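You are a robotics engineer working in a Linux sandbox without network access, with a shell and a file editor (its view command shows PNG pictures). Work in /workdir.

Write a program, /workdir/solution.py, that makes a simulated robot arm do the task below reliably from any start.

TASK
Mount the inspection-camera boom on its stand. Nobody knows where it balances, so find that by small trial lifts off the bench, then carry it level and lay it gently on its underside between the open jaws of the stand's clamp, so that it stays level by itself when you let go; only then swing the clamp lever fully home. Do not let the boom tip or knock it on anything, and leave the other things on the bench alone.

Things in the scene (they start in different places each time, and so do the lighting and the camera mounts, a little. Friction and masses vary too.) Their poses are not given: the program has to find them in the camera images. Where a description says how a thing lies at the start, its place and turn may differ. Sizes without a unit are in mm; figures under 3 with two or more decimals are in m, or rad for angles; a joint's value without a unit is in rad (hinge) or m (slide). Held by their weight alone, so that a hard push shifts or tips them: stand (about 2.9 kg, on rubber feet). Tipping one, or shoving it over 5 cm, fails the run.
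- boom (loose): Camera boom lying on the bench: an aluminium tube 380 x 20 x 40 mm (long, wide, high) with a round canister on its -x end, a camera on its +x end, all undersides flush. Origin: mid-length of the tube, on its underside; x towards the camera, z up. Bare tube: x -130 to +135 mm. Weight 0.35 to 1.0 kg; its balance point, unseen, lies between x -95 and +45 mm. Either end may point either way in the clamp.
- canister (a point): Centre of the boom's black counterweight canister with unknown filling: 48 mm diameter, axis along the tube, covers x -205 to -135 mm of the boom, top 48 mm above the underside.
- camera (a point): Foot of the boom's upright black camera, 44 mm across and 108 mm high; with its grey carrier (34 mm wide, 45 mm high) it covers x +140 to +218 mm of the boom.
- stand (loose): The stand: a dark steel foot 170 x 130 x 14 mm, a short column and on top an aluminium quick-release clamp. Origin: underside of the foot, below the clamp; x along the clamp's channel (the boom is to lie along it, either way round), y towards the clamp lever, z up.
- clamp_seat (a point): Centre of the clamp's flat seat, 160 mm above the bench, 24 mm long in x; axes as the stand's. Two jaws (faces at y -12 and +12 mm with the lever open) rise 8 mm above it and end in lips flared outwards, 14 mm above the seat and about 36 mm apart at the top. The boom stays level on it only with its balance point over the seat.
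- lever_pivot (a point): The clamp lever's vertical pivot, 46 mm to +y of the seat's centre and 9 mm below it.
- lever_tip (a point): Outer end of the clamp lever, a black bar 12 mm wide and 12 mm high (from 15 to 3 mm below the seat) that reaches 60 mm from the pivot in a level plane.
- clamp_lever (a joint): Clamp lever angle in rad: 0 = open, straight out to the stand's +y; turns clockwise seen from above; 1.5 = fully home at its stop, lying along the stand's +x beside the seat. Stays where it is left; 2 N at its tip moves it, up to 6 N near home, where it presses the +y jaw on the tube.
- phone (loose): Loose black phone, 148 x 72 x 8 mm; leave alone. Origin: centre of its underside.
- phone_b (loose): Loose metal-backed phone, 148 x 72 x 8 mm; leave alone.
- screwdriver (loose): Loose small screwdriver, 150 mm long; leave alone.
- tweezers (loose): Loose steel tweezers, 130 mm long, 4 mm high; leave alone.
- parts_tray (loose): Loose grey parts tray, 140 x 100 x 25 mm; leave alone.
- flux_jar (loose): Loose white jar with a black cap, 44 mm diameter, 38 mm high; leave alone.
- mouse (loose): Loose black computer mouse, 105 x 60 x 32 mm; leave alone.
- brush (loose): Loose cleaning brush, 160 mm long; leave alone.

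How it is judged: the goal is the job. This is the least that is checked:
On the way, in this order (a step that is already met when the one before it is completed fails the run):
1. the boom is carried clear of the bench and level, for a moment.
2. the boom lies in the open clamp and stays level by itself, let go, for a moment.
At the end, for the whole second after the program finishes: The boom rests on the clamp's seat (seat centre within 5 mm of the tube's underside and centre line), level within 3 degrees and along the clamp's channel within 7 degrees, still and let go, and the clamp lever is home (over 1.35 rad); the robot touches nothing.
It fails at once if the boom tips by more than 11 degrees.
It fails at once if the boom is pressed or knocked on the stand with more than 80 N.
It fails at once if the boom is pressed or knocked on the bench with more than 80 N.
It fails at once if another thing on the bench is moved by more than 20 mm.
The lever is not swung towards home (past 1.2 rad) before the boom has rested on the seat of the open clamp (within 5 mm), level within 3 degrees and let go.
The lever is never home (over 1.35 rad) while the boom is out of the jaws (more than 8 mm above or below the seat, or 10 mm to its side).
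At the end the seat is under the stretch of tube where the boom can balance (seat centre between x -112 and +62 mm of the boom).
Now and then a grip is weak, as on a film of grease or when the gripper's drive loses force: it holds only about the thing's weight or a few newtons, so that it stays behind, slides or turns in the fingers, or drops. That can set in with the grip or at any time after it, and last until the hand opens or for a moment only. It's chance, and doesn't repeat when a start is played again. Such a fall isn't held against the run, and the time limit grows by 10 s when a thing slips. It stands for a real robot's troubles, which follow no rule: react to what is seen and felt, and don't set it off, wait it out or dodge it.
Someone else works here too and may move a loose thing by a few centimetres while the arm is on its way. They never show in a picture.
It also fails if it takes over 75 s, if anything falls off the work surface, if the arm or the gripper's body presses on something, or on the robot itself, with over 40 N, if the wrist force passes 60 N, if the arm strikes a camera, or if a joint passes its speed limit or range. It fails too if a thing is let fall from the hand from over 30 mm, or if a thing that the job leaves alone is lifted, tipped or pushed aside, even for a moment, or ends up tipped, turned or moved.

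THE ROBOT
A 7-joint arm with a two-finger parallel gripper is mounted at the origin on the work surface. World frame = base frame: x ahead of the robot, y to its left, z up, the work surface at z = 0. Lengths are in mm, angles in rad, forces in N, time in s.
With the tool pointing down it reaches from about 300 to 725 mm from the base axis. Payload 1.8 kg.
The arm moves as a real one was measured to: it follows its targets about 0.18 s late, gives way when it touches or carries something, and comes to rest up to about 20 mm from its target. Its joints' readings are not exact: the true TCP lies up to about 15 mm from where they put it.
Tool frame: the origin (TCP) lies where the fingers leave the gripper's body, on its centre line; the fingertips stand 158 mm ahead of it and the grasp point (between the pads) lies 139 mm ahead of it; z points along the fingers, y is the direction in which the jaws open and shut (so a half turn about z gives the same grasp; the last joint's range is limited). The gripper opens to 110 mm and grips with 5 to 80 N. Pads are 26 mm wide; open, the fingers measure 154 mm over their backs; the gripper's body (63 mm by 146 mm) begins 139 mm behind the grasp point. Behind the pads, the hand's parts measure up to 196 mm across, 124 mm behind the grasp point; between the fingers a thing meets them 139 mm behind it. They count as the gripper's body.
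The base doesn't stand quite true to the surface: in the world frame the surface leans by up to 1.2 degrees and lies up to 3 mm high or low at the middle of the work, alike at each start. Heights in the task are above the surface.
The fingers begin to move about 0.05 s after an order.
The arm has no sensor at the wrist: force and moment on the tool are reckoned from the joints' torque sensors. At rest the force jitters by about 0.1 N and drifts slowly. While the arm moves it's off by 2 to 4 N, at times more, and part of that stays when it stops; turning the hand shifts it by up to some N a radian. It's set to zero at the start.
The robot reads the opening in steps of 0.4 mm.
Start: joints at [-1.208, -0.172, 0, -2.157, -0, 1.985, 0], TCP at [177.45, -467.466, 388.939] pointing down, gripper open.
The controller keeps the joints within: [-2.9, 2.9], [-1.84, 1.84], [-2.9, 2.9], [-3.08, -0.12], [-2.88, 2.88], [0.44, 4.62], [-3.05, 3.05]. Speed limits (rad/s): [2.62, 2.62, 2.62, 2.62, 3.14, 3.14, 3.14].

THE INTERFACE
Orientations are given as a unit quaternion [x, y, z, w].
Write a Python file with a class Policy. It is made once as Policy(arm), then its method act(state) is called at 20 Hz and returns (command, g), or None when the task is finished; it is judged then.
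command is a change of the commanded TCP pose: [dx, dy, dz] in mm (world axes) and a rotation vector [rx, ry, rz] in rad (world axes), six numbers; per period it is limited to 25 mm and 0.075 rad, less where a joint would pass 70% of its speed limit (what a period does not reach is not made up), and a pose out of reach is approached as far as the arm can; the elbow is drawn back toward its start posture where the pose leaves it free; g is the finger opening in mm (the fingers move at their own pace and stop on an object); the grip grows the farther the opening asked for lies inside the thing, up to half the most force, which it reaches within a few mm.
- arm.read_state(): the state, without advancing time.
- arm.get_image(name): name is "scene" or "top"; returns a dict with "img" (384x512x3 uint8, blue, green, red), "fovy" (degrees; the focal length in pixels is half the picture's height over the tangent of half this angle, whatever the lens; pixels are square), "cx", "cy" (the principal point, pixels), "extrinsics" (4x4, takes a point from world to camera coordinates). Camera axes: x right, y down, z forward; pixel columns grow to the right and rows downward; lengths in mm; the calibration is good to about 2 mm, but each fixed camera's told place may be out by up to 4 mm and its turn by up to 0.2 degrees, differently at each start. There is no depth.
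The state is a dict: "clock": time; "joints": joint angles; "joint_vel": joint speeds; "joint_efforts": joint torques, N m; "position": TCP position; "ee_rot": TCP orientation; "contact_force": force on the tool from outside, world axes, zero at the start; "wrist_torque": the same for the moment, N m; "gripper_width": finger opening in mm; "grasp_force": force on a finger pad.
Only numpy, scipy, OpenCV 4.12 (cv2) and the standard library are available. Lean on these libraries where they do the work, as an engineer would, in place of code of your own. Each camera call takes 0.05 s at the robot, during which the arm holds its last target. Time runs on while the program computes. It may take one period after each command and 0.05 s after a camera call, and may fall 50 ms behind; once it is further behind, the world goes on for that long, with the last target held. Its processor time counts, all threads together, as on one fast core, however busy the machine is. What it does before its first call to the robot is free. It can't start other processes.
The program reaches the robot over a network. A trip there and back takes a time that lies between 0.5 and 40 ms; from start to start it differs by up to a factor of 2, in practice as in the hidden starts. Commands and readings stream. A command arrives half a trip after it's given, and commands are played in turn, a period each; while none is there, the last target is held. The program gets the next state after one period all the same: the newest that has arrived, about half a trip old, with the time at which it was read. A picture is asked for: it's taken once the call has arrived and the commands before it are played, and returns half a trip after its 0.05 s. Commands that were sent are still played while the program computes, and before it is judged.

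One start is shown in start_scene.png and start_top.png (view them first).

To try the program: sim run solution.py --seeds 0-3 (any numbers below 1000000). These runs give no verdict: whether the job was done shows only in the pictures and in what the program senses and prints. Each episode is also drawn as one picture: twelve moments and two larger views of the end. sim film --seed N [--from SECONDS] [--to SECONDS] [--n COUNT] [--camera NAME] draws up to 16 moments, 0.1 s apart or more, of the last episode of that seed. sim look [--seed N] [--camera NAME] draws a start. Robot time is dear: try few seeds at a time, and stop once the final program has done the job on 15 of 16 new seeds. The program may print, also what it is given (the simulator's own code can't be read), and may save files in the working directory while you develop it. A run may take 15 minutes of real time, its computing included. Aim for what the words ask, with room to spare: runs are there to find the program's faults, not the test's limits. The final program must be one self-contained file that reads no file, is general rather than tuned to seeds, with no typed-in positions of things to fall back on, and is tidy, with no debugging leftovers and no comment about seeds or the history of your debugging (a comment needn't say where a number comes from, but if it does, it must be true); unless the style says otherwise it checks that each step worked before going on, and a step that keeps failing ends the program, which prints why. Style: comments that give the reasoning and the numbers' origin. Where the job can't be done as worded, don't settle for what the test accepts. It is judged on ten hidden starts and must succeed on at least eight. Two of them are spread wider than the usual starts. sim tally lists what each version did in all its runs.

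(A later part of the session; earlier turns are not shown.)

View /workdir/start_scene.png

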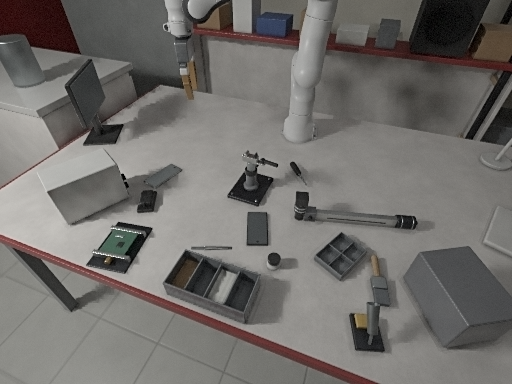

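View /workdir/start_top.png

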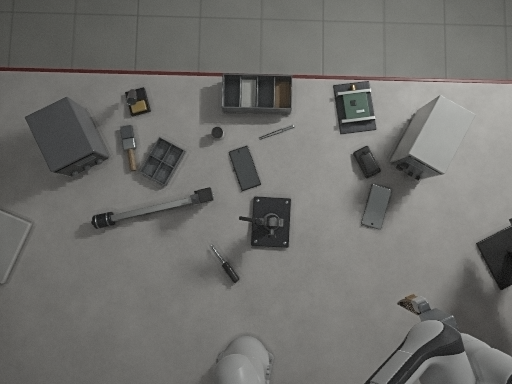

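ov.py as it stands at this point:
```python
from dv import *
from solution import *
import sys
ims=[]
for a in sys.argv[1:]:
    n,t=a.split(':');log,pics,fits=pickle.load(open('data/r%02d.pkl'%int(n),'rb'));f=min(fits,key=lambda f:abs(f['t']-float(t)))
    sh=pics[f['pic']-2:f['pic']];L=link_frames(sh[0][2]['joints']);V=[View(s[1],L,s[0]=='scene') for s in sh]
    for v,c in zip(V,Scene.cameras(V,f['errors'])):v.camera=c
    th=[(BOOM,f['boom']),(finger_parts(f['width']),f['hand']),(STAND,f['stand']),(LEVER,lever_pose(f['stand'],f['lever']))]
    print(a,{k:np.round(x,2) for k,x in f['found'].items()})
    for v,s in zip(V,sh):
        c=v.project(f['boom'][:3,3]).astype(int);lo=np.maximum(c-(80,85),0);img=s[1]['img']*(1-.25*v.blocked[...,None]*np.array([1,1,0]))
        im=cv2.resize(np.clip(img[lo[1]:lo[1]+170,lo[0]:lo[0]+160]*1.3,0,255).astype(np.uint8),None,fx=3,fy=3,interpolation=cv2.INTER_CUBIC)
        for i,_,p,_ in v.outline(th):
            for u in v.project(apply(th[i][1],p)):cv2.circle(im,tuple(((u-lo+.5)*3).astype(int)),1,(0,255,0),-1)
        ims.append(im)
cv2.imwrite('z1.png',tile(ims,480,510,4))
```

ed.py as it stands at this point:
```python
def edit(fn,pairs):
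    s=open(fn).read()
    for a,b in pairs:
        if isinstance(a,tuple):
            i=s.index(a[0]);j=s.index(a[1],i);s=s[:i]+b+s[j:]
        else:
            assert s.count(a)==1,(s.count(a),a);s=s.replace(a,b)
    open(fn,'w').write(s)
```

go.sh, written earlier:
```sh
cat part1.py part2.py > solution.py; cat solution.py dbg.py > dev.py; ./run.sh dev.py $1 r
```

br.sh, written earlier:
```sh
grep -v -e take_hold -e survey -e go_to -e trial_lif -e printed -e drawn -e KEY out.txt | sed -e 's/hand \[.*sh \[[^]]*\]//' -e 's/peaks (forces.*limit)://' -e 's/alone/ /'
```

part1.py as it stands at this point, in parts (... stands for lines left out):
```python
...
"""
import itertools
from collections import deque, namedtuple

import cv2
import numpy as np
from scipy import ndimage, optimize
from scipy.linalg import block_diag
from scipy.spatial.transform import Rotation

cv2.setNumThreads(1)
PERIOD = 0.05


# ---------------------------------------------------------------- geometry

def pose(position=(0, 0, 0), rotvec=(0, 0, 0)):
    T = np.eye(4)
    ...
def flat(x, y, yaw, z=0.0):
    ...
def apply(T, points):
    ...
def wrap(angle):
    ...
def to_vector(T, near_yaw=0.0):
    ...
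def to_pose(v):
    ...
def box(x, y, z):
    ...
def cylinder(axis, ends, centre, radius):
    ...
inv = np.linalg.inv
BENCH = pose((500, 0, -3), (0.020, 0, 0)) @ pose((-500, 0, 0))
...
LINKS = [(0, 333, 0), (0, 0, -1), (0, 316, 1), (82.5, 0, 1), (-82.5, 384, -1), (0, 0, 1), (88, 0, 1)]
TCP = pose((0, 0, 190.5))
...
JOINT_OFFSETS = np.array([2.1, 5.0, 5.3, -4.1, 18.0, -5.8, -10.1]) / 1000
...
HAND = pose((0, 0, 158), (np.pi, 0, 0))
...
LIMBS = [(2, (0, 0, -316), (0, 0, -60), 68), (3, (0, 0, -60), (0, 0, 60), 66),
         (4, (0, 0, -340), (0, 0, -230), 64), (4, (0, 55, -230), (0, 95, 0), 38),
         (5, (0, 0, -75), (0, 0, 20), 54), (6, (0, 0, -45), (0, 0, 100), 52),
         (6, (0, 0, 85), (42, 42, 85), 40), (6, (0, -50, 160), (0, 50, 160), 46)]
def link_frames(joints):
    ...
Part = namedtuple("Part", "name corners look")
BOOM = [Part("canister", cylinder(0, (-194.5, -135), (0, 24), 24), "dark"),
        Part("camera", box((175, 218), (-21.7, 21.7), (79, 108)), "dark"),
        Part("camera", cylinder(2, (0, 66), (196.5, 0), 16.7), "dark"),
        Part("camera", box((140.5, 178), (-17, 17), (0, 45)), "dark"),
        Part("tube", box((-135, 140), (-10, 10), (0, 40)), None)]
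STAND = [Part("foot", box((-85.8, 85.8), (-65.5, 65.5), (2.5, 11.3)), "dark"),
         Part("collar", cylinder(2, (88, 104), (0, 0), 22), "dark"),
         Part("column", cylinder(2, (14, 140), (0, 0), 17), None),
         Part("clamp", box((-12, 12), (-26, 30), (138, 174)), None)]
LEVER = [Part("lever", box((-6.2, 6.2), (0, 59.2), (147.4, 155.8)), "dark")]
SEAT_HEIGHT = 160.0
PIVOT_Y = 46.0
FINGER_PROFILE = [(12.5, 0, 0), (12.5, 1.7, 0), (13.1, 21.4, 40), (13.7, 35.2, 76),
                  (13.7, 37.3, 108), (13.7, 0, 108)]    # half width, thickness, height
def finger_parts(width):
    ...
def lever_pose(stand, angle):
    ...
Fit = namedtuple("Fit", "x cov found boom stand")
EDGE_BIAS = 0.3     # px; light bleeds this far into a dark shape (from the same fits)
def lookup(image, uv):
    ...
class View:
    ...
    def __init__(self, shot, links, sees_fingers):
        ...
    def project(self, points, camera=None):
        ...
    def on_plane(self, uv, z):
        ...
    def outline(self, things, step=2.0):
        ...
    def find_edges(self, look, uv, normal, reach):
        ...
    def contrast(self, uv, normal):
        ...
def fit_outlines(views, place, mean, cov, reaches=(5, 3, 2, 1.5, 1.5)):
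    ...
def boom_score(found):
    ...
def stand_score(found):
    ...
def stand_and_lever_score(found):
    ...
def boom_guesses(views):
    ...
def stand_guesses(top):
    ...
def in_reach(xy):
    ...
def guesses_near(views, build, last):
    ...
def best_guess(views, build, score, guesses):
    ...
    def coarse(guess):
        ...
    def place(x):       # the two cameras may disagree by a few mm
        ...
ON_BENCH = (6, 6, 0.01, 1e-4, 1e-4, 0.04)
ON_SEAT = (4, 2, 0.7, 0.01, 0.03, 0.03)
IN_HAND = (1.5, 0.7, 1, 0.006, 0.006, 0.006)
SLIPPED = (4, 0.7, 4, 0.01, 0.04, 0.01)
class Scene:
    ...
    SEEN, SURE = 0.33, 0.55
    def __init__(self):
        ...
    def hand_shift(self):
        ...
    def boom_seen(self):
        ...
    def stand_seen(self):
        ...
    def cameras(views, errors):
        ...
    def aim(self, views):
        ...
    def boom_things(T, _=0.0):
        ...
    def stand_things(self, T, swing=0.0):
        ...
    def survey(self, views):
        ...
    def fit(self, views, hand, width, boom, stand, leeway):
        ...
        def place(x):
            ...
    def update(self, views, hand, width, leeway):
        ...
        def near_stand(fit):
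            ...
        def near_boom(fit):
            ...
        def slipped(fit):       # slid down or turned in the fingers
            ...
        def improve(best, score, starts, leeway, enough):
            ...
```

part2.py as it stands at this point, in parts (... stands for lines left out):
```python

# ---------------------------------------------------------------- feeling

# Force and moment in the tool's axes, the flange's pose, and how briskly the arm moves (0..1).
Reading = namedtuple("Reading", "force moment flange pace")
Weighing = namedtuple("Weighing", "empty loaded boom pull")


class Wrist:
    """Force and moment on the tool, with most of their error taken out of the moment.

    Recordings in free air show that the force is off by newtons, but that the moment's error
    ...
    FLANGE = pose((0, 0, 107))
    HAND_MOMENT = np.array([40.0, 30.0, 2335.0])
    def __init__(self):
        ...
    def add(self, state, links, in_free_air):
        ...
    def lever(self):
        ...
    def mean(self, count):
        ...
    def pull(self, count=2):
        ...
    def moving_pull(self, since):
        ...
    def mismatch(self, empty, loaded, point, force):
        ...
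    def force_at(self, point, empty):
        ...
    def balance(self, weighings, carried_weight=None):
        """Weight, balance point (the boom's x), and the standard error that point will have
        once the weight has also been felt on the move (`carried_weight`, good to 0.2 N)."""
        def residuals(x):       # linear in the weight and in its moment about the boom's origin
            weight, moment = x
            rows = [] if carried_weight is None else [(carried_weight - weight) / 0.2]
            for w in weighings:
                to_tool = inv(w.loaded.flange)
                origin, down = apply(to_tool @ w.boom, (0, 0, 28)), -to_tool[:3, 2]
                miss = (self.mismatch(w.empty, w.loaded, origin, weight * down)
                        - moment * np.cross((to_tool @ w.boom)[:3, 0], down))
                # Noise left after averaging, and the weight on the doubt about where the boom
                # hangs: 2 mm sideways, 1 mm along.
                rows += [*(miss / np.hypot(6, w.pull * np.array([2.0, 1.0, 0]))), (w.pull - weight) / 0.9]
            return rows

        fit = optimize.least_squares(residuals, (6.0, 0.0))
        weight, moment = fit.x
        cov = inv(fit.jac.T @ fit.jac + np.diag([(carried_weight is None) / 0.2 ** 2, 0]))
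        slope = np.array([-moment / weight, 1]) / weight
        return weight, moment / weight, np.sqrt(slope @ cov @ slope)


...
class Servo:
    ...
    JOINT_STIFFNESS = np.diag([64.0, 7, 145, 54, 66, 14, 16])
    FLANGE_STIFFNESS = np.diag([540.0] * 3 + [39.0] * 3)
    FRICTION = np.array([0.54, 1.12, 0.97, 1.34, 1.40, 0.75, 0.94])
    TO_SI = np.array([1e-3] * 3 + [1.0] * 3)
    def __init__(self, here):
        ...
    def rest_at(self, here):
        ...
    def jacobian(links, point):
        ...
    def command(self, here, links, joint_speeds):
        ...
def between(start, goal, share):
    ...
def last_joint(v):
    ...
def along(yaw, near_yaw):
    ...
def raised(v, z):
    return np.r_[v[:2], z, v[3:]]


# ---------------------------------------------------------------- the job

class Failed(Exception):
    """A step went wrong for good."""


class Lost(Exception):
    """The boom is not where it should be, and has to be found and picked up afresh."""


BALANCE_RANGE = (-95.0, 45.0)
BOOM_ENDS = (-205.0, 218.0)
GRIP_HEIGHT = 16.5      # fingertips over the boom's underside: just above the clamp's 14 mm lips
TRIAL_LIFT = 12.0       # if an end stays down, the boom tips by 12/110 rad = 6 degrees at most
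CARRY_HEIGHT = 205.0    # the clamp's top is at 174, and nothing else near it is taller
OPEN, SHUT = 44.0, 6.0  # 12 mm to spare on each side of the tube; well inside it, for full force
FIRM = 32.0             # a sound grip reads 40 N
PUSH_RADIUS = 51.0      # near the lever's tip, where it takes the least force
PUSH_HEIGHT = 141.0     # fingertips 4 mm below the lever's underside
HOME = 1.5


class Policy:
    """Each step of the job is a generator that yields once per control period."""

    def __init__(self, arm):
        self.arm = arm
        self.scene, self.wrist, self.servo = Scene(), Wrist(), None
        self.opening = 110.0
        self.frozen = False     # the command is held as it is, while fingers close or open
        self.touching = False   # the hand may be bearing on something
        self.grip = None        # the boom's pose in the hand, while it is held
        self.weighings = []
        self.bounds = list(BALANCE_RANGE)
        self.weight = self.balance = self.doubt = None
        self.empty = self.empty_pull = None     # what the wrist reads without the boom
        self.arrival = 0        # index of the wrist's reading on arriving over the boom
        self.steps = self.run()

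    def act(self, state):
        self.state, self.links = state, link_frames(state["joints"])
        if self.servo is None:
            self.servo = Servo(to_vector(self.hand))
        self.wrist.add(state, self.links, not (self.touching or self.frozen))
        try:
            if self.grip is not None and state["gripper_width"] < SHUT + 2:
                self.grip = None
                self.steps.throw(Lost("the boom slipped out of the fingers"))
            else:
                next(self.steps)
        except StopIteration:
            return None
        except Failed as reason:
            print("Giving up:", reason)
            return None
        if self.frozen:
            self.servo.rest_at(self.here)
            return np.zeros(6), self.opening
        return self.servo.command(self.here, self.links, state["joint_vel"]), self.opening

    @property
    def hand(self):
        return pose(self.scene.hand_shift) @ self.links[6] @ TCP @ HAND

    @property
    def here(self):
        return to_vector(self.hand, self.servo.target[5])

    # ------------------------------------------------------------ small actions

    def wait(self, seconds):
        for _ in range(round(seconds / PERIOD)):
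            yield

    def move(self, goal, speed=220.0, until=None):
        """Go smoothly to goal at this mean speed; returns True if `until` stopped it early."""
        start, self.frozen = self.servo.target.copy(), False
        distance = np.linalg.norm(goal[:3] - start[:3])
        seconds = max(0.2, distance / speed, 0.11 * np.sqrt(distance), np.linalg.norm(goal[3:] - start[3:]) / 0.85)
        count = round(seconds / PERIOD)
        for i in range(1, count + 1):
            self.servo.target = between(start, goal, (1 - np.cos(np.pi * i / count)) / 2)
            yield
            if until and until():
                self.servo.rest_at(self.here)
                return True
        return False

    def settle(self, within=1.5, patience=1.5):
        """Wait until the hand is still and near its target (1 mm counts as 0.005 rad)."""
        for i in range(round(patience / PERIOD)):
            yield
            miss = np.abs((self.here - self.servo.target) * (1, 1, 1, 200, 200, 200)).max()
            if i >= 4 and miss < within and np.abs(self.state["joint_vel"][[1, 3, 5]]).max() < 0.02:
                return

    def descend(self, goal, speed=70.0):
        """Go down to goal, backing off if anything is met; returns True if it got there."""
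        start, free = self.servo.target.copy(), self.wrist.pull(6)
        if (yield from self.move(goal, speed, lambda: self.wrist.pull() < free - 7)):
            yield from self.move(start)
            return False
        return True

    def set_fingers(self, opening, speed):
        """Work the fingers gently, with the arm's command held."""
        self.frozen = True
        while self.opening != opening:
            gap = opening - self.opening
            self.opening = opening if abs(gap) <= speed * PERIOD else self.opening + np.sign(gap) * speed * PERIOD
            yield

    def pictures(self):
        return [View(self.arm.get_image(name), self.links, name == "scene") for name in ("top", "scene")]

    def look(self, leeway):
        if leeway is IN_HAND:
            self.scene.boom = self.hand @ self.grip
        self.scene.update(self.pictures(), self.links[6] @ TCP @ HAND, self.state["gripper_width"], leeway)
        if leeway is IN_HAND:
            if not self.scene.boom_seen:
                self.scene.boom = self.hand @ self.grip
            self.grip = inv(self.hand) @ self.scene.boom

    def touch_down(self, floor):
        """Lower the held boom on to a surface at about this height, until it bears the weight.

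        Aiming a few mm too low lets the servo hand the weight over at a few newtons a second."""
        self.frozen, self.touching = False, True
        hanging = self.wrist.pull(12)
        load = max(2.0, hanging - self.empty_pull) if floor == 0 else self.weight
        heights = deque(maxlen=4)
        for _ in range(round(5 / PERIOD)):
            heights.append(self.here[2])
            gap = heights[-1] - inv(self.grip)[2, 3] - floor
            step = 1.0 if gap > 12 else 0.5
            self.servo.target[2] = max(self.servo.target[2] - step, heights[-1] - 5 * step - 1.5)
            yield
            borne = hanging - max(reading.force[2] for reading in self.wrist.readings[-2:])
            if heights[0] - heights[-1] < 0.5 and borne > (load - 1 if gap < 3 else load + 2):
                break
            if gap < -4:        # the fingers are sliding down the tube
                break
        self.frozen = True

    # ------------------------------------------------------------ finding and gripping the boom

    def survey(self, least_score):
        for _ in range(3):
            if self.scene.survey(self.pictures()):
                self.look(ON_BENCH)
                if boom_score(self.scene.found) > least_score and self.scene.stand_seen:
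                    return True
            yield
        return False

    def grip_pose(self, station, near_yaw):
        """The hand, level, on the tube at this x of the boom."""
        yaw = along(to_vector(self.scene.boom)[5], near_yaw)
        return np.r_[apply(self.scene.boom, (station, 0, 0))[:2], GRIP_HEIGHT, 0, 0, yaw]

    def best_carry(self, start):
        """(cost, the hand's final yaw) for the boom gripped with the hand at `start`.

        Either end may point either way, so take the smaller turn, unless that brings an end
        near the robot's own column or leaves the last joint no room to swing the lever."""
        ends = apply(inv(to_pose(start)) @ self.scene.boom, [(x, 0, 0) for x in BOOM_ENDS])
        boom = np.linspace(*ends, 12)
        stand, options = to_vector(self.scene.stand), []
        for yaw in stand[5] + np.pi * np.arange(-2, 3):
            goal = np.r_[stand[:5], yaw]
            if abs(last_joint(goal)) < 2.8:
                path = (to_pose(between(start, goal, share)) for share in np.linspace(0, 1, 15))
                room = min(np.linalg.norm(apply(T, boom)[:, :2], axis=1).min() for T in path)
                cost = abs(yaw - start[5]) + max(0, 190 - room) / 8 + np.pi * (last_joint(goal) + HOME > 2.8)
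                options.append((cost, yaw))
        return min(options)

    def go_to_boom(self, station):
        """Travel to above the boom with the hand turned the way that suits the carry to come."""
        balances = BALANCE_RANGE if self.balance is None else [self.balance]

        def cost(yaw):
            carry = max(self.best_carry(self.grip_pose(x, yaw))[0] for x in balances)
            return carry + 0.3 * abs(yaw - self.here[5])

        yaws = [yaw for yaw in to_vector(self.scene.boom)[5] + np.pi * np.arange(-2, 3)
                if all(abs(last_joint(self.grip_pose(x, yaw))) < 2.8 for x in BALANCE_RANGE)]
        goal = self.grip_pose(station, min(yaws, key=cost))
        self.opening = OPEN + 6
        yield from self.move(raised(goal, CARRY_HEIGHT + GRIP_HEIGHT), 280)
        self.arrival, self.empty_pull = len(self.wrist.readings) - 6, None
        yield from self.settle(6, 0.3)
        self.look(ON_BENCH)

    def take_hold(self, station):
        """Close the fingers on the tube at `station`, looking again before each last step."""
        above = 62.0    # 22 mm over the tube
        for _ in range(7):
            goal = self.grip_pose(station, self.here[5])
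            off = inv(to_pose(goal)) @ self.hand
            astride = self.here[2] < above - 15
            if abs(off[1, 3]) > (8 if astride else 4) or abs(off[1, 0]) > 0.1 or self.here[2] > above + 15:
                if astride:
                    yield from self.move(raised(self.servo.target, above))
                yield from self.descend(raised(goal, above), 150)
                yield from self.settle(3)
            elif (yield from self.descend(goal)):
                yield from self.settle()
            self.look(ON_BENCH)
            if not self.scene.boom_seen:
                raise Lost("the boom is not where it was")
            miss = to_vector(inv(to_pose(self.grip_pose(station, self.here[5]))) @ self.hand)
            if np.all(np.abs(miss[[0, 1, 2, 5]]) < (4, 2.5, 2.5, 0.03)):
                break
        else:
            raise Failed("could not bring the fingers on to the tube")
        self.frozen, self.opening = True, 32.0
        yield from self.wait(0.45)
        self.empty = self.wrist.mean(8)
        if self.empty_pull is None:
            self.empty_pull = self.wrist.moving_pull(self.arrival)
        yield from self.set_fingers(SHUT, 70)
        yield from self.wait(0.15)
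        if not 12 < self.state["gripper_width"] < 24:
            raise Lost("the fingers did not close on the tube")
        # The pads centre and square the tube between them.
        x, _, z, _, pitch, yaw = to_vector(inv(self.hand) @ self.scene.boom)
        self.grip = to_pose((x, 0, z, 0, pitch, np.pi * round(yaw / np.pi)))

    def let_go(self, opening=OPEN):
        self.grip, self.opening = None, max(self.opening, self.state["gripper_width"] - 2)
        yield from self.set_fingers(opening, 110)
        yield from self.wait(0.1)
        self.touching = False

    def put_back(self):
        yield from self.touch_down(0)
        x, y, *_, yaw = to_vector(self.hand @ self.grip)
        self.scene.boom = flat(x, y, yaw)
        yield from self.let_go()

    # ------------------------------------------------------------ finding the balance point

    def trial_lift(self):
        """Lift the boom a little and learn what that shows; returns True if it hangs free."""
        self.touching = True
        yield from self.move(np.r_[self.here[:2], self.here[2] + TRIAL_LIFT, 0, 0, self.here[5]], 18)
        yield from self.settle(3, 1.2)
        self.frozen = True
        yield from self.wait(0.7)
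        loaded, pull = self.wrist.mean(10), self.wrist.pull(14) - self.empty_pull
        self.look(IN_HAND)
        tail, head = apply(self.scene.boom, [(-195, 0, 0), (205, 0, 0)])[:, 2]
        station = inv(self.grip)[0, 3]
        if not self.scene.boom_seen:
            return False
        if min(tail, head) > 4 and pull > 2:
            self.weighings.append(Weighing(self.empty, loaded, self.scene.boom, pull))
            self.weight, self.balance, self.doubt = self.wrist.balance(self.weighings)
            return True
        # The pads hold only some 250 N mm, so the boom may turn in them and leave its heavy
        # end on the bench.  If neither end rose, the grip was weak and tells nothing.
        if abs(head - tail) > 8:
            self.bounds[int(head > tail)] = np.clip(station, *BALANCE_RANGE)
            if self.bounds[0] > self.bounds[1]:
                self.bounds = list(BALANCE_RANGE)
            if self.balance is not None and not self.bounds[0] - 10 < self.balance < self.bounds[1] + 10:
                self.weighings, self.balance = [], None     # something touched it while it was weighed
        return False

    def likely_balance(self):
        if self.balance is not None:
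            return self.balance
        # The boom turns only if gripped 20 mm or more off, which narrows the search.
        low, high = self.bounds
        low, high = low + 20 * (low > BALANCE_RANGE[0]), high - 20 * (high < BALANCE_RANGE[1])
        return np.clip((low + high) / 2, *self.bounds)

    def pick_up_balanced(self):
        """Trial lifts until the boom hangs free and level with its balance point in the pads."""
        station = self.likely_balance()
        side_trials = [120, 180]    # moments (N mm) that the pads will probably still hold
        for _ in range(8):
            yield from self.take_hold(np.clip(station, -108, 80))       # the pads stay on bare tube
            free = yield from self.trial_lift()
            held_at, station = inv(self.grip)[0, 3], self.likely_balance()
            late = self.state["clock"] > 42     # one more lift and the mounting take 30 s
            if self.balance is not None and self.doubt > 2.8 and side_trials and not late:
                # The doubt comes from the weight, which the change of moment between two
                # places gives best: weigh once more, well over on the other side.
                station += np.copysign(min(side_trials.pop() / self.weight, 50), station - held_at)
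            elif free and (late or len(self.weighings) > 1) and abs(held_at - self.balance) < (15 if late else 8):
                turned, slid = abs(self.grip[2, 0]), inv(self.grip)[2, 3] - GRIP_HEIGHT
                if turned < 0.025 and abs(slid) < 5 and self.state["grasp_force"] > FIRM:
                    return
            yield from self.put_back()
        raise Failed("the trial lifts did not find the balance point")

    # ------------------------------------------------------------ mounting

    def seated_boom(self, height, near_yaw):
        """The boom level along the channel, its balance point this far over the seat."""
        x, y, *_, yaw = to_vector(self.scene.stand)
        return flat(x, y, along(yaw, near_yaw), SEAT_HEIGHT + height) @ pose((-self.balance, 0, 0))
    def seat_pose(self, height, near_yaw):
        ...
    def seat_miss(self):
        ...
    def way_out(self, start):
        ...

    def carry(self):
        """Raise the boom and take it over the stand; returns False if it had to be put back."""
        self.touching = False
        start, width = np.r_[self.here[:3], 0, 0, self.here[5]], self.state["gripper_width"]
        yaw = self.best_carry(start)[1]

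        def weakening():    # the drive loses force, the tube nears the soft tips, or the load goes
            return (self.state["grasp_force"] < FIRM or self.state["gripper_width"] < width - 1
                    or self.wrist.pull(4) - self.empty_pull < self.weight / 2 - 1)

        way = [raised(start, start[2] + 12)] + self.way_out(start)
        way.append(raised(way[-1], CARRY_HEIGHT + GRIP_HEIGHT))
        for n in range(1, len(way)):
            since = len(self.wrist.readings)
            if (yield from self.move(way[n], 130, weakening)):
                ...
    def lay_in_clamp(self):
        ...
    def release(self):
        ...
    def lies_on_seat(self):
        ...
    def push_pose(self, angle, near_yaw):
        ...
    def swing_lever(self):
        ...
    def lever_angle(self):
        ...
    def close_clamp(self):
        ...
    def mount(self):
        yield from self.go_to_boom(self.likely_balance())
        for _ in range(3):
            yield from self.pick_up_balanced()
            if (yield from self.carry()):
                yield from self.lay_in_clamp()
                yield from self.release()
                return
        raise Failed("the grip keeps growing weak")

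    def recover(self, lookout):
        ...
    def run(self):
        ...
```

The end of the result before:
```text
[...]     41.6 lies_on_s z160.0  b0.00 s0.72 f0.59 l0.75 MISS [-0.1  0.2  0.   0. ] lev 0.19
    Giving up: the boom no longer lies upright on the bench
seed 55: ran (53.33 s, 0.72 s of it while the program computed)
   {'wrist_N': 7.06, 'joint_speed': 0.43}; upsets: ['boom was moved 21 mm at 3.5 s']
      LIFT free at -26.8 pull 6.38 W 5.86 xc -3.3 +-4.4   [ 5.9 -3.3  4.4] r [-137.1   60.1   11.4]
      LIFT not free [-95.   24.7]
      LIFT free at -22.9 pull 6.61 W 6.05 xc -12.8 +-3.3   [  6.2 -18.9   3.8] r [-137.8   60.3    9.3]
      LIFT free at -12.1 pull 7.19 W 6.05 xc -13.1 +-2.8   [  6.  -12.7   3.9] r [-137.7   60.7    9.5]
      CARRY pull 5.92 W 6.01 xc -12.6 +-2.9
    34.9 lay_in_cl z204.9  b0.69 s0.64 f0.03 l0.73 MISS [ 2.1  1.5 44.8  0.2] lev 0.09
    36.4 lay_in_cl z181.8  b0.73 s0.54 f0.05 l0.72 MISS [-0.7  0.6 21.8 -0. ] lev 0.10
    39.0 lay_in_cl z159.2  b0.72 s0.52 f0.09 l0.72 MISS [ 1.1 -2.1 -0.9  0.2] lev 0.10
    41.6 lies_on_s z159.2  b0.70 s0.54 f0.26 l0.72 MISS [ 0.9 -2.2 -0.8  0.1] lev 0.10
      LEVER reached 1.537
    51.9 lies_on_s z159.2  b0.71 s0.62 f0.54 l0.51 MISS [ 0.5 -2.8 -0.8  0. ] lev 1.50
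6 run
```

```bash
cd /workdir; python3 ov.py 54:37.8 54:40.2 72:47.7 38:40.7
```

View /workdir/z1.png

```text
54:37.8 {'camera': array([0.57, 0.58]), 'finger': array([0.57]), 'foot': array([0.87, 0.65]), 'lever': array([0.76, 0.73]), 'canister': array([0.79]), 'collar': array([0.54])}
54:40.2 {'camera': array([0.  , 0.02]), 'finger': array([0.77]), 'foot': array([0.76, 0.47]), 'lever': array([0.71, 0.66]), 'canister': array([0.]), 'collar': array([0.52])}
72:47.7 {'foot': array([0.6 , 0.62]), 'finger': array([0.68]), 'canister': array([0.58, 0.34]), 'collar': array([0.08]), 'camera': array([0.13, 0.47]), 'lever': array([0.55])}
38:40.7 {'foot': array([0.86, 0.91]), 'canister': array([0.17, 0.4 ]), 'camera': array([0.49, 0.36]), 'lever': array([0.77]), 'finger': array([0.55])}
```

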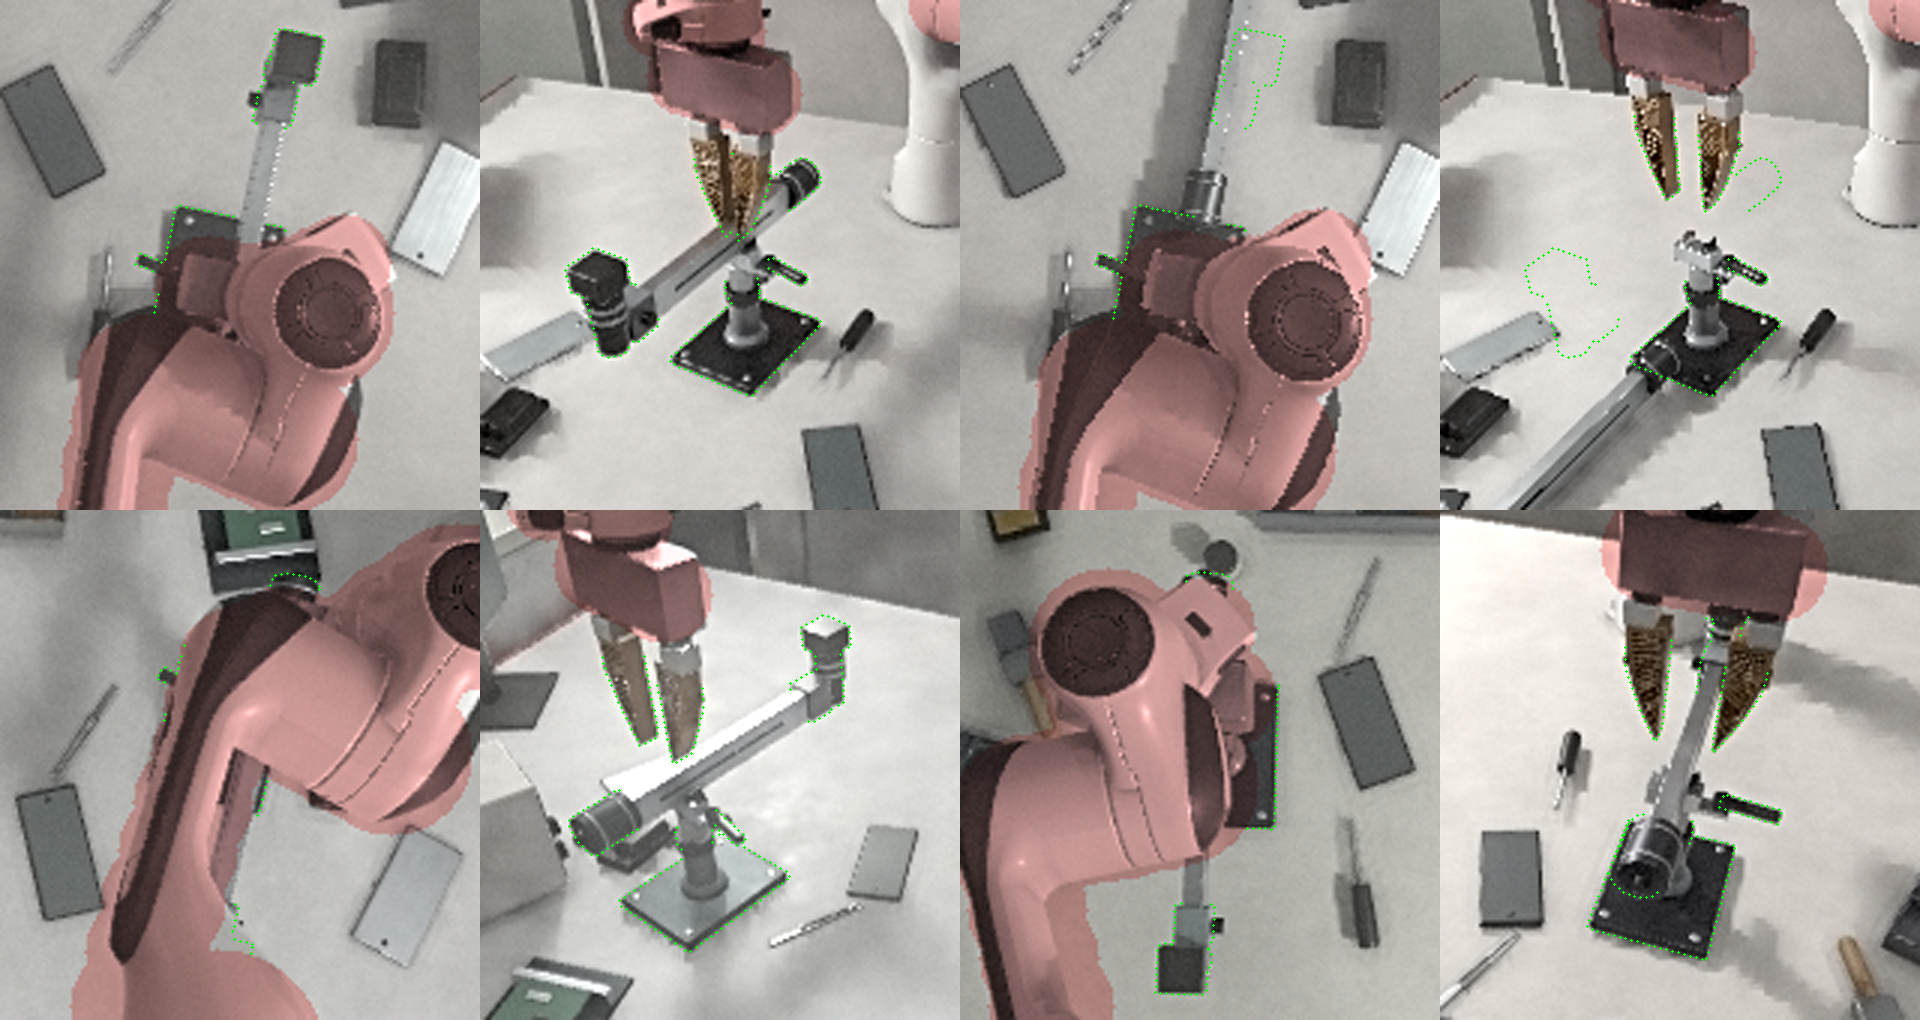

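```bash
cd /workdir; python3 - <<'E'
from ed import edit
edit('part1.py',[("from scipy.linalg import block_diag\n","from scipy.linalg import block_diag\nfrom scipy.signal.windows import tukey\n")])
edit('part2.py',[
('''Weighing = namedtuple("Weighing", "empty loaded boom pull")''','''Weighing = namedtuple("Weighing", "empty loaded boom pull station facing")'''),
(('''        """Weight, balance point (the''','''        def residuals'''),'''        """Weight, balance point (the boom's x) and that point's standard error.

        A weighing gives the weight's moment about the end of the error's lever, which may be
        200 mm from the fingers, so 5% of doubt about the weight is 10 mm about the point.
        With the hand turned round that offset changes sign, and the doubt cancels."""
'''),
("(carried_weight - weight) / 0.2","(carried_weight - weight) / 0.3"),
("(w.pull - weight) / 0.9","(w.pull - weight) / 1.1"),
('''        cov = inv(fit.jac.T @ fit.jac + np.diag([(carried_weight is None) / 0.3 ** 2, 0]))
''' if False else ("        cov = inv(fit.jac.T","        slope ="),""),
("np.sqrt(slope @ cov @ slope)","np.sqrt(slope @ inv(fit.jac.T @ fit.jac) @ slope)"),
("max(2.0, hanging - self.empty_pull)","max(2.0, hanging - self.empty.force[2])"),
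(('''    def go_to_boom(self, station):''','''        self.opening = OPEN + 6'''),'''    def grip_yaws(self):
        """The one or two ways round that the hand can take the boom, wherever it balances."""
        return [yaw for yaw in to_vector(self.scene.boom)[5] + np.pi * np.arange(-2, 3)
                if all(abs(last_joint(self.grip_pose(x, yaw))) < 2.92 for x in BALANCE_RANGE)]

    def go_to_boom(self):
        """Travel to above the boom, so that the last grip will be the way round that suits the carry."""
        balances = BALANCE_RANGE if self.balance is None else [self.balance]
        yaws = self.grip_yaws()
        # Each is (yaw of the first grip, yaw of the last); the hand turns round in between.
        plans = zip(yaws, yaws if self.weighed_both_ways else yaws[::-1])

        def cost(plan):
            carry = max(self.best_carry(self.grip_pose(x, plan[1]))[0] for x in balances)
            return carry + 0.4 * abs(plan[0] - self.here[5])

        goal = self.grip_pose(self.next_station(), min(plans, key=cost)[0])
'''),
('''        above = 62.0    # 22 mm over the tube
''',''),
("self.here[2] < above - 15","self.here[2] < OVER_TUBE - 15"),("self.here[2] > above + 15","self.here[2] > OVER_TUBE + 15"),
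("raised(self.servo.target, above)","raised(self.servo.target, OVER_TUBE)"),("raised(goal, above)","raised(goal, OVER_TUBE)"),
("TRIAL_LIFT =","OVER_TUBE = 62.0        # fingertips 22 mm over the tube as it lies on the bench\nTRIAL_LIFT ="),
("self.wrist.pull(14) - self.empty_pull","self.wrist.pull(14) - self.empty.force[2]"),
('''        if min(tail, head) > 4 and pull > 2:
            self.weighings.append(Weighing(self.empty, loaded, self.scene.boom, pull))''','''        if min(tail, head) > 4 and pull > 0.5:
            self.weighings.append(Weighing(self.empty, loaded, self.scene.boom, pull, station, self.grip[0, 0] > 0))'''),
('''            if self.balance is not None and not self.bounds[0] - 10 < self.balance < self.bounds[1] + 10:
''','''            if self.weighings and abs(self.balance - np.clip(self.balance, *self.bounds)) > 10 + 2 * self.doubt:
'''),
(('''    def likely_balance(self):''','''        # The boom turns only'''),'''    @property
    def weighed_both_ways(self):
        return len({w.facing for w in self.weighings}) == 2

    def next_station(self):
        """Where to grip next (the boom's x)."""
        if self.weighings:
            # On a doubtful estimate, keep near a place where it is known to hang free.
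            last, trust = self.weighings[-1].station, 1 / (1 + (self.doubt / 15) ** 2)
            return np.clip(last + trust * (self.balance - last), -108, 80)      # bare tube for the pads
'''),
(('''    def pick_up_balanced(self):''','''    # ------------------------------------------------------------ mounting'''),'''    def turn_round(self):
        """Rise off the tube and turn the hand by half a turn, at an even 1.4 rad/s."""
        yield from self.move(raised(self.servo.target, OVER_TUBE))
        start = self.servo.target
        yaw = max(self.grip_yaws(), key=lambda other: abs(other - start[5]))
        goal = raised(self.grip_pose(self.next_station(), yaw), OVER_TUBE)
        pace = tukey(56, 0.36)
        for share in np.cumsum(pace) / pace.sum():
            self.servo.target = between(start, goal, share)
            yield
        yield from self.settle(3, 0.6)
        self.look(ON_BENCH)

    def pick_up_balanced(self):
        """Trial lifts until the boom hangs free and level with its balance point in the pads."""
        for _ in range(8):
            yield from self.take_hold(self.next_station())
            free = yield from self.trial_lift()
            # Turning round, one more lift and the mounting take 36 of the 75 s.
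            late = self.state["clock"] > 38
            weigh_reversed = free and not (self.weighed_both_ways or late) and len(self.grip_yaws()) == 2
            if free and not weigh_reversed:
                station, _, height = inv(self.grip)[:3, 3]
                # 10 mm off, even the heaviest boom needs under half of what the pads hold.
                balanced = abs(station - self.balance) < (16 if self.state["clock"] > 43 else 10)
                sound = abs(self.grip[2, 0]) < 0.025 and abs(height - GRIP_HEIGHT) < 5
                if balanced and sound and self.state["grasp_force"] > FIRM:
                    return
            yield from self.put_back()
            if weigh_reversed:
                yield from self.turn_round()
        raise Failed("the trial lifts did not find the balance point")

'''),
('''        def weakening():    # the drive loses force, the tube nears the soft tips, or the load goes
            return (self.state["grasp_force"] < FIRM or self.state["gripper_width"] < width - 1
                    or self.wrist.pull(4) - self.empty_pull < self.weight / 2 - 1)
''','''        def weakening():    # the drive loses force, or the tube has slid down to the soft tips
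            return self.state["grasp_force"] < FIRM or self.state["gripper_width"] < width - 1
'''),
("self.go_to_boom(self.likely_balance())","self.go_to_boom()"),
])
E
./go.sh 54,38,13,5,12 >/dev/null; bash br.sh
```

```text
seed 54: ran (43.6 s, 0.57 s of it while the program computed)
   {'wrist_N': 7.89, 'joint_speed': 0.45}; upsets: ['boom was moved 30 mm at 4.4 s']
      LIFT free at -25.9 pull 7.14 W 7.29 xc -4.9 +-18.8   [ 7.3 -4.9 18.8] r [-212.1  -17.6  146.9]
    17.2 turn_roun z-0.0  b0.67 s0.77 f0.70 l0.69 
      LIFT free at -17.4 pull 7.09 W 6.73 xc -22.3 +-1.0   [  6.9 -27.4  19. ] r [-213.5  -18.3  141.1]
      CARRY pull 6.90 W 6.73 xc -22.2 +-1.0
    26.7 lay_in_cl z205.6  b0.64 s0.79 f0.57 l0.81 MISS [ 0.7 -1.3 45.6  0.1] lev 0.19
    28.0 lay_in_cl z181.7  b0.72 s0.81 f0.50 l0.87 MISS [-0.  -0.6 21.7 -0.1] lev 0.20
    30.3 lay_in_cl z160.2  b0.69 s0.81 f0.58 l0.85 MISS [ 1.  -0.   0.1  0.1] lev 0.19
    32.7 lies_on_s z160.1  b0.71 s0.79 f0.79 l0.78 MISS [ 0.9 -0.2  0.1 -0.1] lev 0.19
      LEVER reached 1.513
    42.1 lies_on_s z160.1  b0.68 s0.53 f0.69 l0.00 MISS [ 0.8 -2.5  0.1 -0. ] lev 1.52
seed 38: ran (42.3 s, 1.02 s of it while the program computed)
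   {'wrist_N': 5.45, 'joint_speed': 0.47}; upsets: ['boom was moved 34 mm at 1.7 s']
      LIFT free at -25.5 pull 5.00 W 4.39 xc -15.8 +-24.8   [  4.4 -15.8  24.8] r [-193.8  -16.8  158. ]
    15.8 turn_roun z-0.0  b0.48 s0.82 f0.83 l0.77 
      LIFT free at -23.1 pull 4.07 W 4.36 xc -18.3 +-1.2   [  4.3 -14.2  26.6] r [-197.   -16.   154.2]
      CARRY pull 4.41 W 4.37 xc -18.3 +-1.2
    25.6 lay_in_cl z203.8  b0.67 s0.69 f0.53 l0.75 MISS [-1.5 -2.3 43.8 -0.1] lev 0.09
    27.0 lay_in_cl z181.8  b0.67 s0.69 f0.52 l0.75 MISS [-0.8  0.5 21.7  0. ] lev 0.09
    29.3 lay_in_cl z159.5  b0.66 s0.69 f0.49 l0.75 MISS [-0.3  0.7 -0.5  0.1] lev 0.09
    31.7 lies_on_s z159.5  b0.65 s0.69 f0.56 l0.76 MISS [-0.4  0.9 -0.5 -0. ] lev 0.09
      LEVER reached 1.509
    40.9 lies_on_s z159.5  b0.66 s0.62 f0.77 l0.54 MISS [-1.  -2.  -0.5 -0.2] lev 1.49
seed 13: ran (44.57 s, 0.5 s of it while the program computed)
   {'wrist_N': 7.16, 'joint_speed': 0.47}; upsets: ['boom was moved 32 mm at 3.5 s']
      LIFT free at -24.6 pull 7.45 W 7.47 xc 23.7 +-14.3   [ 7.5 23.7 14.3] r [-145.1    1.     4.1]
    17.6 turn_roun z-0.0  b0.70 s0.76 f0.78 l0.71 
      LIFT free at 1.1 pull 5.24 W 6.00 xc -0.1 +-1.1   [ 5.3 17.5 32.9] r [-144.    -1.2    5.1]
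      CARRY pull 6.64 W 6.02 xc -0.2 +-1.1
    26.8 lay_in_cl z205.1  b0.74 s0.76 f0.55 l0.69 MISS [-0.7  1.9 45.1  0.1] lev 0.19
    28.3 lay_in_cl z182.0  b0.74 s0.78 f0.59 l0.69 MISS [-0.2  0.2 22.  -0.1] lev 0.19
    31.0 lay_in_cl z159.6  b0.76 s0.79 f0.54 l0.69 MISS [ 2.   0.4 -0.4  0.2] lev 0.19
    33.4 lies_on_s z159.6  b0.77 s0.78 f0.82 l0.70 MISS [ 1.9  0.2 -0.4 -0. ] lev 0.19
      LEVER reached 1.521
    43.1 lies_on_s z159.6  b0.78 s0.52 f0.73 l0.00 MISS [ 1.9 -2.4 -0.4  0.1] lev 1.52
seed 5: ran (45.33 s, 0.31 s of it while the program computed)
   {'wrist_N': 7.92, 'joint_speed': 0.45}
      LIFT free at -25.6 pull 5.67 W 6.81 xc -58.5 +-1.5   [  6.8 -58.5   1.5] r [-113.4 -165.9  303.4]
    16.8 turn_roun z-0.0  b0.76 s0.72 f0.61 l0.64 
      LIFT free at -58.2 pull 6.64 W 6.85 xc -60.0 +-0.9   [  6.8 -60.7   2. ] r [-115.3 -166.3  305.3]
      CARRY pull 6.80 W 6.84 xc -60.0 +-0.9
    26.6 lay_in_cl z204.5  b0.64 s0.61 f0.65 l0.76 MISS [ 0.8 -0.8 44.4  0.2] lev 0.22
    28.0 lay_in_cl z180.9  b0.66 s0.59 f0.68 l0.65 MISS [-0.3 -2.4 20.9  0. ] lev 0.22
    30.3 lay_in_cl z160.2  b0.74 s0.58 f0.62 l0.61 MISS [ 1.5 -0.7  0.3 -0.1] lev 0.22
    32.7 lies_on_s z160.2  b0.74 s0.58 f0.73 l0.59 MISS [ 1.7 -1.1  0.3 -0.1] lev 0.22
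      LEVER reached 1.547
    43.9 lies_on_s z160.1  b0.64 s0.64 f0.69 l0.00 MISS [ 1.3 -2.2  0.4 -0.3] lev 1.52
seed 12: ran (48.67 s, 0.52 s of it while the program computed)
   {'wrist_N': 7.88, 'joint_speed': 0.44}
      LIFT not free [-95.  45.]
      LIFT free at -24.7 pull 5.03 W 4.45 xc 28.8 +-2.6   [ 4.4 28.8  2.6] r [  64.7 -168.7 -221.1]
    22.0 turn_roun z-0.0  b0.75 s0.71 f0.49 l0.77 
      LIFT free at 27.1 pull 2.21 W 4.56 xc 29.1 +-1.1   [ 4.6 31.1  1.5] r [  61.8 -168.  -217.9]
      CARRY pull 4.40 W 4.54 xc 29.1 +-1.1
    31.2 lay_in_cl z204.3  b0.66 s0.62 f0.48 l0.69 MISS [-0.2 -0.9 44.4  0.2] lev 0.15
    32.4 lay_in_cl z182.7  b0.68 s0.61 f0.44 l0.68 MISS [-0.4  0.6 22.6 -0.3] lev 0.16
    35.0 lay_in_cl z159.8  b0.72 s0.63 f0.55 l0.69 MISS [ 2.3  0.1 -0.1  0.2] lev 0.16
    37.4 lies_on_s z159.8  b0.70 s0.61 f0.81 l0.69 MISS [ 2.1  0.1 -0.1  0.2] lev 0.16
      LEVER reached 1.544
    47.3 lies_on_s z159.7  b0.78 s0.60 f0.74 l0.27 MISS [ 2.6 -2.8 -0.1  0.3] lev 1.47
5 run
```

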